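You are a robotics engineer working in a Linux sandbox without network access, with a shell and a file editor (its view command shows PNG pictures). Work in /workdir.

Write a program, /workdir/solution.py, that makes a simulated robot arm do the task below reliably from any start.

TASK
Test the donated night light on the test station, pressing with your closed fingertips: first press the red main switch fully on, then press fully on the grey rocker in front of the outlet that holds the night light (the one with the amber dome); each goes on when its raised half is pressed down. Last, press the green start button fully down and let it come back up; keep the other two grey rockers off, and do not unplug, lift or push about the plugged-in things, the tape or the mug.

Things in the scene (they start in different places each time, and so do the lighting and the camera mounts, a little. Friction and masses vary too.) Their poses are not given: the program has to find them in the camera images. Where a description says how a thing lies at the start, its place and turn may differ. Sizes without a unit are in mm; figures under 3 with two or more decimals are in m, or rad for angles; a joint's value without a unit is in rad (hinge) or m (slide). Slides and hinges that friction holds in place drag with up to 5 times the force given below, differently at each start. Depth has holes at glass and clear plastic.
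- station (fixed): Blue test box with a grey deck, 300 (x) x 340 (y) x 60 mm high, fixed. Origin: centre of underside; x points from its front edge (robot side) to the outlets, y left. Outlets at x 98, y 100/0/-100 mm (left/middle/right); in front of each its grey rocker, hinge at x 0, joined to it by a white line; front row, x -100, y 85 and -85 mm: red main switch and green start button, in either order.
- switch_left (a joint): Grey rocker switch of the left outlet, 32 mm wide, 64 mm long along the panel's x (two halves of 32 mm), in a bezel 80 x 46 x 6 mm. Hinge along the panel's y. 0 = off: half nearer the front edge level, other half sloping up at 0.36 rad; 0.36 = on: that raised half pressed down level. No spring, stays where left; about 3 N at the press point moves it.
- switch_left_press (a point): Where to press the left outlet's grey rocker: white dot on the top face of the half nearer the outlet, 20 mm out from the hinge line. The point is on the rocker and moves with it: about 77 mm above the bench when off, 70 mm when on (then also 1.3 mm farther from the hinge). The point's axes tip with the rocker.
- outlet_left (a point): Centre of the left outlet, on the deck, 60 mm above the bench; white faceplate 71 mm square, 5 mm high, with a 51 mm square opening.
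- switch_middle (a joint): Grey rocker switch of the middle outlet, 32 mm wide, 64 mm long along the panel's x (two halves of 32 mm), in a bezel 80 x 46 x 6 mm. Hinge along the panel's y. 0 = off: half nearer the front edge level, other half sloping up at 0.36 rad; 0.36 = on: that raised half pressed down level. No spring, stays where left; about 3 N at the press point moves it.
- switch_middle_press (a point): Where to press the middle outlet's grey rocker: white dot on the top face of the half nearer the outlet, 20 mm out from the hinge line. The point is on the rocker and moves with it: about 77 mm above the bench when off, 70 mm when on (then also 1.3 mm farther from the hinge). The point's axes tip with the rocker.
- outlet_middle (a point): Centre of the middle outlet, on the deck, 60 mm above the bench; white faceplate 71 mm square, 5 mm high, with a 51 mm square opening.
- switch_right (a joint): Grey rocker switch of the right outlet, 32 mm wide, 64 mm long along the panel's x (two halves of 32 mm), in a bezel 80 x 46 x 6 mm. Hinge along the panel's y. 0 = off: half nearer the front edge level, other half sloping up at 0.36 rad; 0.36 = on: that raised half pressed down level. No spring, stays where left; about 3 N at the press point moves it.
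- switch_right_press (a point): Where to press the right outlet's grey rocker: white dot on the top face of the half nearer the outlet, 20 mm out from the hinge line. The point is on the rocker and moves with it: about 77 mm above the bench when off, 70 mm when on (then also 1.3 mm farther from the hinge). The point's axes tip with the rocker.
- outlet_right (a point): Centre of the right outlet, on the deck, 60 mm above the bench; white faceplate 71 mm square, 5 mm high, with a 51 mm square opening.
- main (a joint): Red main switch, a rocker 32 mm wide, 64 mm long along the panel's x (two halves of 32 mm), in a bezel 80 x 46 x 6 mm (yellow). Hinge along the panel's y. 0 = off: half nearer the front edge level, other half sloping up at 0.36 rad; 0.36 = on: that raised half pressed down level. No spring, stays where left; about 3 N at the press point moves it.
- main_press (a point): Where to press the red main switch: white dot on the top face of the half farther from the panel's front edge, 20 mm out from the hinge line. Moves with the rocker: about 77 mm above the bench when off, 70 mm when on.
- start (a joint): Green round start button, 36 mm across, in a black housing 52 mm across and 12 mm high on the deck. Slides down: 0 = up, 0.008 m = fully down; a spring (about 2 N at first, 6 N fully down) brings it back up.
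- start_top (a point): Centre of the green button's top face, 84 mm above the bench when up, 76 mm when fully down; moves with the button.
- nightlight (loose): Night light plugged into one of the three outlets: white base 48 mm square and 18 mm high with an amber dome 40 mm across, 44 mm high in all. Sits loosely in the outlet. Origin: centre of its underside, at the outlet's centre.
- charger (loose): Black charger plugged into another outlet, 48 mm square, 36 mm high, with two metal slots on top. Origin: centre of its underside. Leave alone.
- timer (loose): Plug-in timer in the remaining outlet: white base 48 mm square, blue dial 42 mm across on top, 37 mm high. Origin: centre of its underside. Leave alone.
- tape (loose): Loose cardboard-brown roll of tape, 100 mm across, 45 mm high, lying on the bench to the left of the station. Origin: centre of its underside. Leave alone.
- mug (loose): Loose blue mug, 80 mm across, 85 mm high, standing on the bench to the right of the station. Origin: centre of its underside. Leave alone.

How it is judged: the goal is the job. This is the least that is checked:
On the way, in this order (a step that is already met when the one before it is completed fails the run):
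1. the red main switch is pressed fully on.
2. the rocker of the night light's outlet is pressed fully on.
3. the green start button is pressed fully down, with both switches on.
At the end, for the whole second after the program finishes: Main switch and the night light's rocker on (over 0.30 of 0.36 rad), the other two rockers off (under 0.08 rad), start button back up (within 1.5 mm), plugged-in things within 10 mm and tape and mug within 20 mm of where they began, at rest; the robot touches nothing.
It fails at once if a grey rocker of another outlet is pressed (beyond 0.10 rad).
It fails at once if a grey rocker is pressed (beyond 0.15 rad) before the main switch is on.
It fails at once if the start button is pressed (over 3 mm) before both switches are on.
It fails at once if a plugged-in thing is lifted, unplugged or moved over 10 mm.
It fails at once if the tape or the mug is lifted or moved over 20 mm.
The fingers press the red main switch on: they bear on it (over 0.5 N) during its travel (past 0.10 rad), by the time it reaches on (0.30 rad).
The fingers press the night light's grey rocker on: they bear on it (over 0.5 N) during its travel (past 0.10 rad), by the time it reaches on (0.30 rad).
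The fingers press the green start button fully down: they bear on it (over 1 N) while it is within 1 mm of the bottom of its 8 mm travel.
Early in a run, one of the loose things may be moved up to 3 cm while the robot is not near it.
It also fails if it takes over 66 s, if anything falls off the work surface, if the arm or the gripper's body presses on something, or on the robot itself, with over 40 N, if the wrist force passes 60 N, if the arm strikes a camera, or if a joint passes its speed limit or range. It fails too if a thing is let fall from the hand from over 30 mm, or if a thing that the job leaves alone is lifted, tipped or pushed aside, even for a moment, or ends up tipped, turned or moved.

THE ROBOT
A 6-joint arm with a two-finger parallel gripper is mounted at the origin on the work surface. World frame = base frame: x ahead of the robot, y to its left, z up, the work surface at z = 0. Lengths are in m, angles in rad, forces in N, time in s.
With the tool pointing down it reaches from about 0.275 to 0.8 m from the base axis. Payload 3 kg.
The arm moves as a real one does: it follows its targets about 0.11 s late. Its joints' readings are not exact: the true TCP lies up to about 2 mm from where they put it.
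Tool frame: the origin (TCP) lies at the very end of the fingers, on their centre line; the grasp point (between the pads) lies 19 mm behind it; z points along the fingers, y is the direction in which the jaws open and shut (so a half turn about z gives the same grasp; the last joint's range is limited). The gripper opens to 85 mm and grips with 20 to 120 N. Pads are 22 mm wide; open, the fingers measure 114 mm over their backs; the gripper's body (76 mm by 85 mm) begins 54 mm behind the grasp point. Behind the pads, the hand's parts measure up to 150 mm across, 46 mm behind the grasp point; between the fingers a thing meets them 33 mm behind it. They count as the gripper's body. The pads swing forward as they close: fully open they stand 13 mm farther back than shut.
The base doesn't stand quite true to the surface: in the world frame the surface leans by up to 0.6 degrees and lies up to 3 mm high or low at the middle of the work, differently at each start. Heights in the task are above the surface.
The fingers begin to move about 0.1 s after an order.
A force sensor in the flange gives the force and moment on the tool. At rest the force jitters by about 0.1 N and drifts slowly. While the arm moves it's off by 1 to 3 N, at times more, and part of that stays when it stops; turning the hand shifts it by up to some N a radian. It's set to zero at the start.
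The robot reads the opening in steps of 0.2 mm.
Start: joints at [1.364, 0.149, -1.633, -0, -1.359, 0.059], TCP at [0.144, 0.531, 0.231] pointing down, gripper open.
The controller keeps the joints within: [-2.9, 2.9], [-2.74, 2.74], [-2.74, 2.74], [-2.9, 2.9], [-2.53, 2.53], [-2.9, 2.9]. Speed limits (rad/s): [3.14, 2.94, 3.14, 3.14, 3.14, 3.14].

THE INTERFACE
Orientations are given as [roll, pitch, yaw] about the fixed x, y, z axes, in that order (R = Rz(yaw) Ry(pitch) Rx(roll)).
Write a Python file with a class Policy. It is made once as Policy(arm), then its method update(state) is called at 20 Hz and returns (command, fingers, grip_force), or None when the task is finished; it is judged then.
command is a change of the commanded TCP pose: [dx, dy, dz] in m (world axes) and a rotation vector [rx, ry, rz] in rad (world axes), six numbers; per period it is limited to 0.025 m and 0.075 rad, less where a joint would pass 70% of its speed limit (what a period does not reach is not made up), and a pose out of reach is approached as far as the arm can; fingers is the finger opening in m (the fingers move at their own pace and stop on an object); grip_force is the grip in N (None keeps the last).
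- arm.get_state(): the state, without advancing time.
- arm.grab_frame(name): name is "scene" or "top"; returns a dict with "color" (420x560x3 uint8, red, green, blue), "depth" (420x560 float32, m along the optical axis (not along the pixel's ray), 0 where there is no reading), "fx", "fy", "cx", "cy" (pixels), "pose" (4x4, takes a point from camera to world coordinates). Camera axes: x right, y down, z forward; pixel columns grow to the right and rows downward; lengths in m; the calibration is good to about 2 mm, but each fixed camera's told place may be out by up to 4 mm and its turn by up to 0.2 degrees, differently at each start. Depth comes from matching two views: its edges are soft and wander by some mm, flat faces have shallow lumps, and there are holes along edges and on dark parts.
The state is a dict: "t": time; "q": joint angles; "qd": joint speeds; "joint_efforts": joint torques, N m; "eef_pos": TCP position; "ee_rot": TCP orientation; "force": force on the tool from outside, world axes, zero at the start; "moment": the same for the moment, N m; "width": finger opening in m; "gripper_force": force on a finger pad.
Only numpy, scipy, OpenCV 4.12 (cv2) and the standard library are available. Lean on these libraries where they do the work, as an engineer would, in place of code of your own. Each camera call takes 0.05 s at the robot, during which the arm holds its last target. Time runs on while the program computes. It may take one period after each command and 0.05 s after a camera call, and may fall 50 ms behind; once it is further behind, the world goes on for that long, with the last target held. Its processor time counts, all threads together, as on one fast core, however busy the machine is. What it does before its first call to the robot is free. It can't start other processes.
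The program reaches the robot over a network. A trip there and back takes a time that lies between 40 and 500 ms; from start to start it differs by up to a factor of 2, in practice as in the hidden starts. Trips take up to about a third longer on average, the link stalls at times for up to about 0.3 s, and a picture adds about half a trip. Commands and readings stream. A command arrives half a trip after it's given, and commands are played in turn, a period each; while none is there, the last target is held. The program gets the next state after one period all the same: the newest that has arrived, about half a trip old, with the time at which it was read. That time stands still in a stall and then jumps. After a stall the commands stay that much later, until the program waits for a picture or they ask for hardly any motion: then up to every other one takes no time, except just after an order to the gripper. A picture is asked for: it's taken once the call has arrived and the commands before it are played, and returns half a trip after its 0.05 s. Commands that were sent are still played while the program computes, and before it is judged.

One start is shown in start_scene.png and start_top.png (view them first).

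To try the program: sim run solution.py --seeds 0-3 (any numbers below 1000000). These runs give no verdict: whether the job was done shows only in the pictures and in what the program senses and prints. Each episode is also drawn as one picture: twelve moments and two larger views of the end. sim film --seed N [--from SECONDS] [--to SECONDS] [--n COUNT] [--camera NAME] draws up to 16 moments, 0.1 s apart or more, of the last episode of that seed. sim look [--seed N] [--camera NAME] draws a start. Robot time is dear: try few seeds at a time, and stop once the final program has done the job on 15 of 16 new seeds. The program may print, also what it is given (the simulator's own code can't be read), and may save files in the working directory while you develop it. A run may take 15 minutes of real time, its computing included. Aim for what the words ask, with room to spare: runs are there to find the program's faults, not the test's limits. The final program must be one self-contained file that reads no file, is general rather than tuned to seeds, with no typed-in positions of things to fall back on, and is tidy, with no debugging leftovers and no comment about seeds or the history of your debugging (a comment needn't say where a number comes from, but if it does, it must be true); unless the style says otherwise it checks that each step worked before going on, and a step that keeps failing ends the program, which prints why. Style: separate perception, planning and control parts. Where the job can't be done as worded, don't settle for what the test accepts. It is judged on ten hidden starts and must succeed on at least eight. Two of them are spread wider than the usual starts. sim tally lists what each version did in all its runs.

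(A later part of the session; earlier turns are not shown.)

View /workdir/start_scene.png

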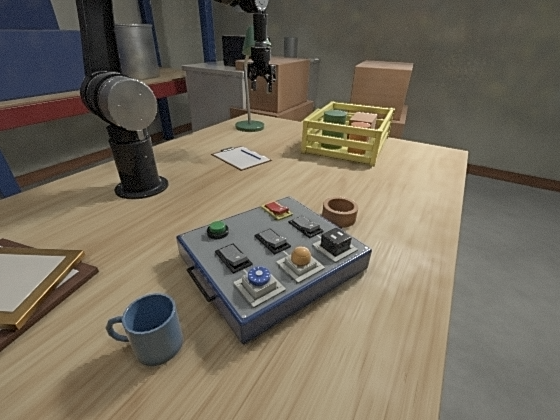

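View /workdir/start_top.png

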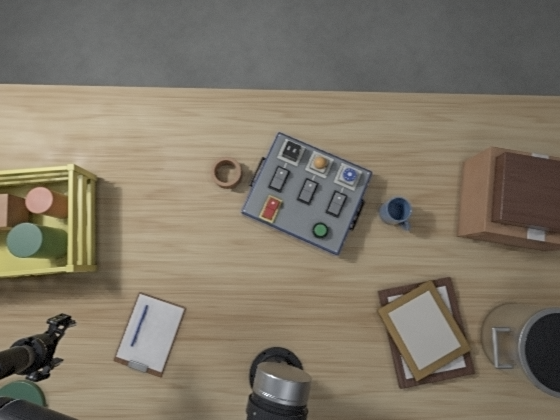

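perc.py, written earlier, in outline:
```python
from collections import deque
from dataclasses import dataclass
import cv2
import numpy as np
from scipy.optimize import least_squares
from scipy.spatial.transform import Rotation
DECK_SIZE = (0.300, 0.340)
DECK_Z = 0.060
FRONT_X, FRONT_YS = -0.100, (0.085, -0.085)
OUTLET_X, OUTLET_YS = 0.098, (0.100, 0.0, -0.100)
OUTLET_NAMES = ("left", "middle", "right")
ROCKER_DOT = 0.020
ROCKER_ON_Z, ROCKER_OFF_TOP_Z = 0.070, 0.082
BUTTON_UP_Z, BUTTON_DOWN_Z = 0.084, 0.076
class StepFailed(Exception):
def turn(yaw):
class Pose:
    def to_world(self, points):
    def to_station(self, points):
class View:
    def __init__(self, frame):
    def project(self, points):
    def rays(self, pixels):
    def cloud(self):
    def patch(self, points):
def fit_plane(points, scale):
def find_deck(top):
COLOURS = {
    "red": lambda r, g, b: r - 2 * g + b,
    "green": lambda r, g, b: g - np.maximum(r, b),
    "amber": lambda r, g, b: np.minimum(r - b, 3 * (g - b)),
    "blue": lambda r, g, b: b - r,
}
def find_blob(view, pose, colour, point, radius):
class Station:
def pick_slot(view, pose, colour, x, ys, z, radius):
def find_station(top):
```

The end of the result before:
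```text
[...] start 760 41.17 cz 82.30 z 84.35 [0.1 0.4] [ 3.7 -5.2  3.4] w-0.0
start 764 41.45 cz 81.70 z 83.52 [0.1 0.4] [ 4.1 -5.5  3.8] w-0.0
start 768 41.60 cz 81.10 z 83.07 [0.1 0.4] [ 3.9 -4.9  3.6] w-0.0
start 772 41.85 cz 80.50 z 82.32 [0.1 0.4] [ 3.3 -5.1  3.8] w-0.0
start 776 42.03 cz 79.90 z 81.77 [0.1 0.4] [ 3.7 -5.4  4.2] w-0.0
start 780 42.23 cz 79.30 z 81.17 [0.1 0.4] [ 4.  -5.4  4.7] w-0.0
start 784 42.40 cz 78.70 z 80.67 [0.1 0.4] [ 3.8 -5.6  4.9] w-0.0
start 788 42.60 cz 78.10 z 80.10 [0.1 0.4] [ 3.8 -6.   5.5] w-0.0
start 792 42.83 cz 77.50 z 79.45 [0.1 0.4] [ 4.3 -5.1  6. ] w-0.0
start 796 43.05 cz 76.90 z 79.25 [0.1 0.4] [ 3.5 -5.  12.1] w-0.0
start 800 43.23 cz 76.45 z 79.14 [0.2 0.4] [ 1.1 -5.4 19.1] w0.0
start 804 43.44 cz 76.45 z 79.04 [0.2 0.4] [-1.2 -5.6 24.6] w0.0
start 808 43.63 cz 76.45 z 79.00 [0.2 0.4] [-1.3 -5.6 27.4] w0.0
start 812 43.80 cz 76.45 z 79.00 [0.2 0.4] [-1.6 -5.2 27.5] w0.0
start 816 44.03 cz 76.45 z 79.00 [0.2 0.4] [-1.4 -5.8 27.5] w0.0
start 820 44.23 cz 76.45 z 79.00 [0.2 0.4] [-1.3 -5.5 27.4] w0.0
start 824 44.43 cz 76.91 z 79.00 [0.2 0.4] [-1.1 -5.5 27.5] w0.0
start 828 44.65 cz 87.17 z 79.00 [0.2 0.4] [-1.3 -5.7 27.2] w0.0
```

View /workdir/pics/film_8_0.png

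```bash
cd /workdir; cat > t2.py <<'E'
from perc import *
import pickle,glob
np.set_printoptions(precision=1,suppress=True,linewidth=150)
rows=[]
for f in sorted(glob.glob('data/e*.pkl')):
    L,fr,o,yaw,my,out=pickle.load(open(f,'rb'));p=Pose(o,yaw);print(f,out)
    for k in ('0','main','rock','start'):
      for n in ('scene','top'):
        v=View(fr[k][n]);c=p.to_station(v.cloud());s=''
        for x,y in[(-.1,my)]+[(0,y) for y in OUTLET_YS]:
            h=[]
            for dx in(-.018,.018):
                m=(abs(c[:,0]-x-dx)<.014)&(abs(c[:,1]-y)<.014)&(c[:,2]<.11)
                h.append(np.mean(c[m,2])*1e3 if m.any() else np.nan)
            s+=' %5.1f(%d)'%(h[1]-h[0],m.sum())
        print(k,n,s)
    rows.append(np.hstack([cv2.resize(fr[k]['scene']['color'][120:320,200:400,::-1],None,fx=2.4,fy=2.4,interpolation=2) for k in ('0','main','rock','start')]))
cv2.imwrite('a.png',np.vstack(rows))
E
python3 t2.py; sim film --seed 0 --from 30 --to 37 --n 4
```

View /workdir/a.png

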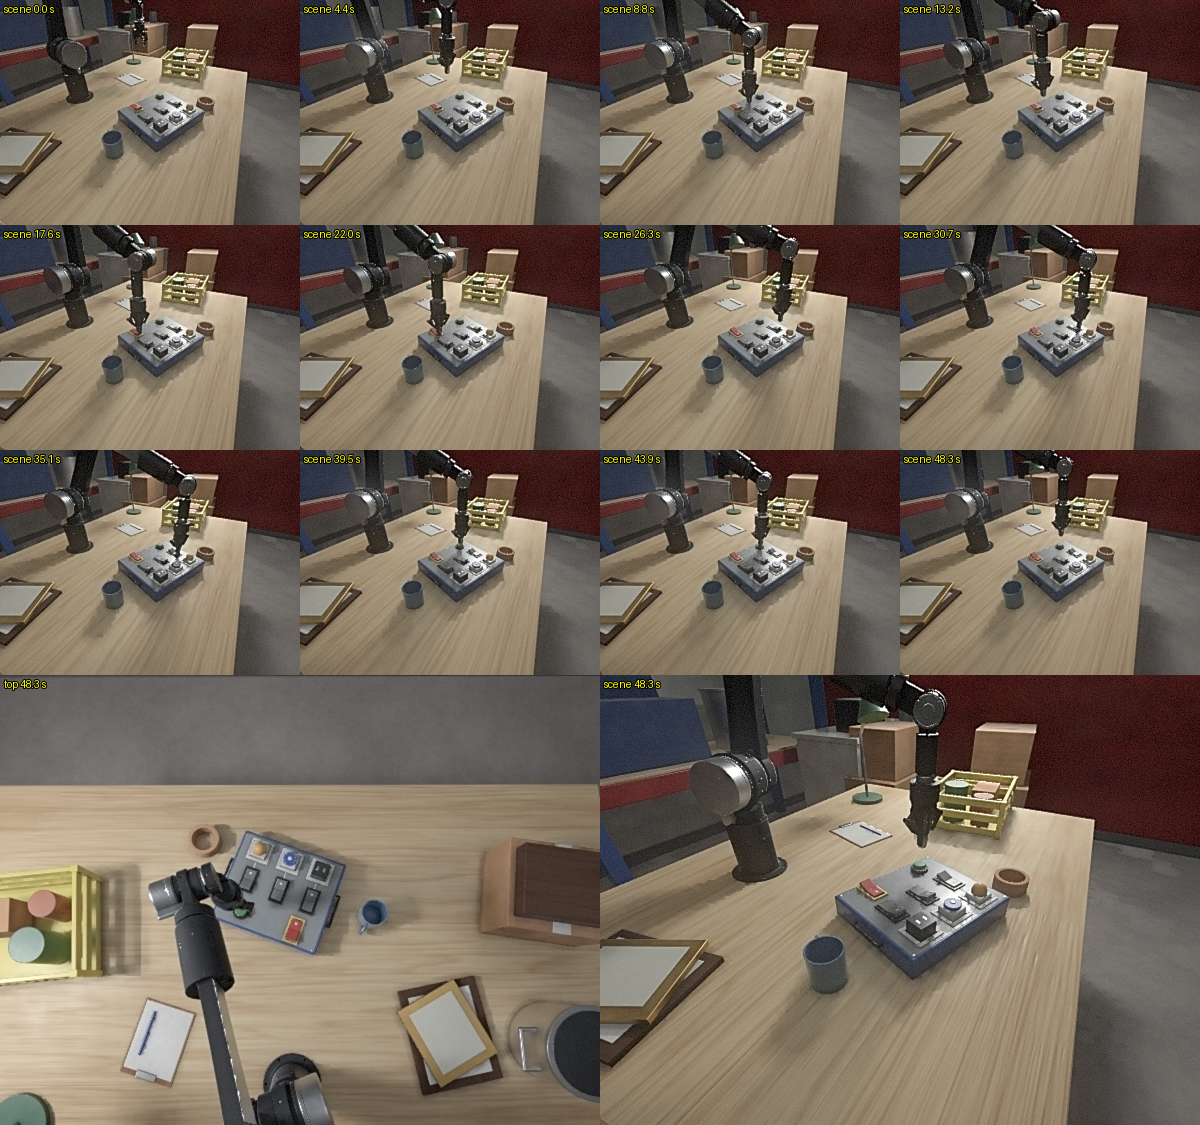

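```text
data/e2047.pkl 1
0 scene    4.6(36)   2.5(25)   2.7(49)   3.6(48)
0 top    5.7(78)   2.9(78)   5.1(79)   4.4(77)
main scene   -5.8(58)   2.0(20)   3.2(46)   3.7(41)
main top    3.0(7)   nan(48)   nan(2) -12.6(73)
rock scene   -5.1(56)  -1.1(28)  -6.5(60)   2.6(48)
rock top   -7.0(72)   nan(0)  -1.8(52)   3.6(76)
start scene   -4.5(56)   1.0(27)  -6.5(61)   4.4(49)
start top   -4.8(74)   3.1(76)  -5.8(69)   4.4(75)
data/e2048.pkl 0
0 scene    0.0(73)  -0.1(68)   1.8(87)   1.8(96)
0 top    3.9(80)   4.8(81)   1.8(81)   5.0(78)
main scene   -8.4(68)   0.1(65)   1.9(79)  -0.0(90)
main top   -2.6(5) -13.3(79)   nan(5)  -3.2(76)
rock scene   -8.4(65)  -7.5(51)   0.9(78)   0.5(97)
rock top   -7.2(79)  -2.6(79)   3.5(77)   4.4(77)
start scene   -7.4(63)  -8.6(50)   2.0(82)   0.4(96)
start top   -5.5(78)  -6.1(70)   0.7(76)   4.0(77)
picture: /workdir/pics/part_0_0.png
```

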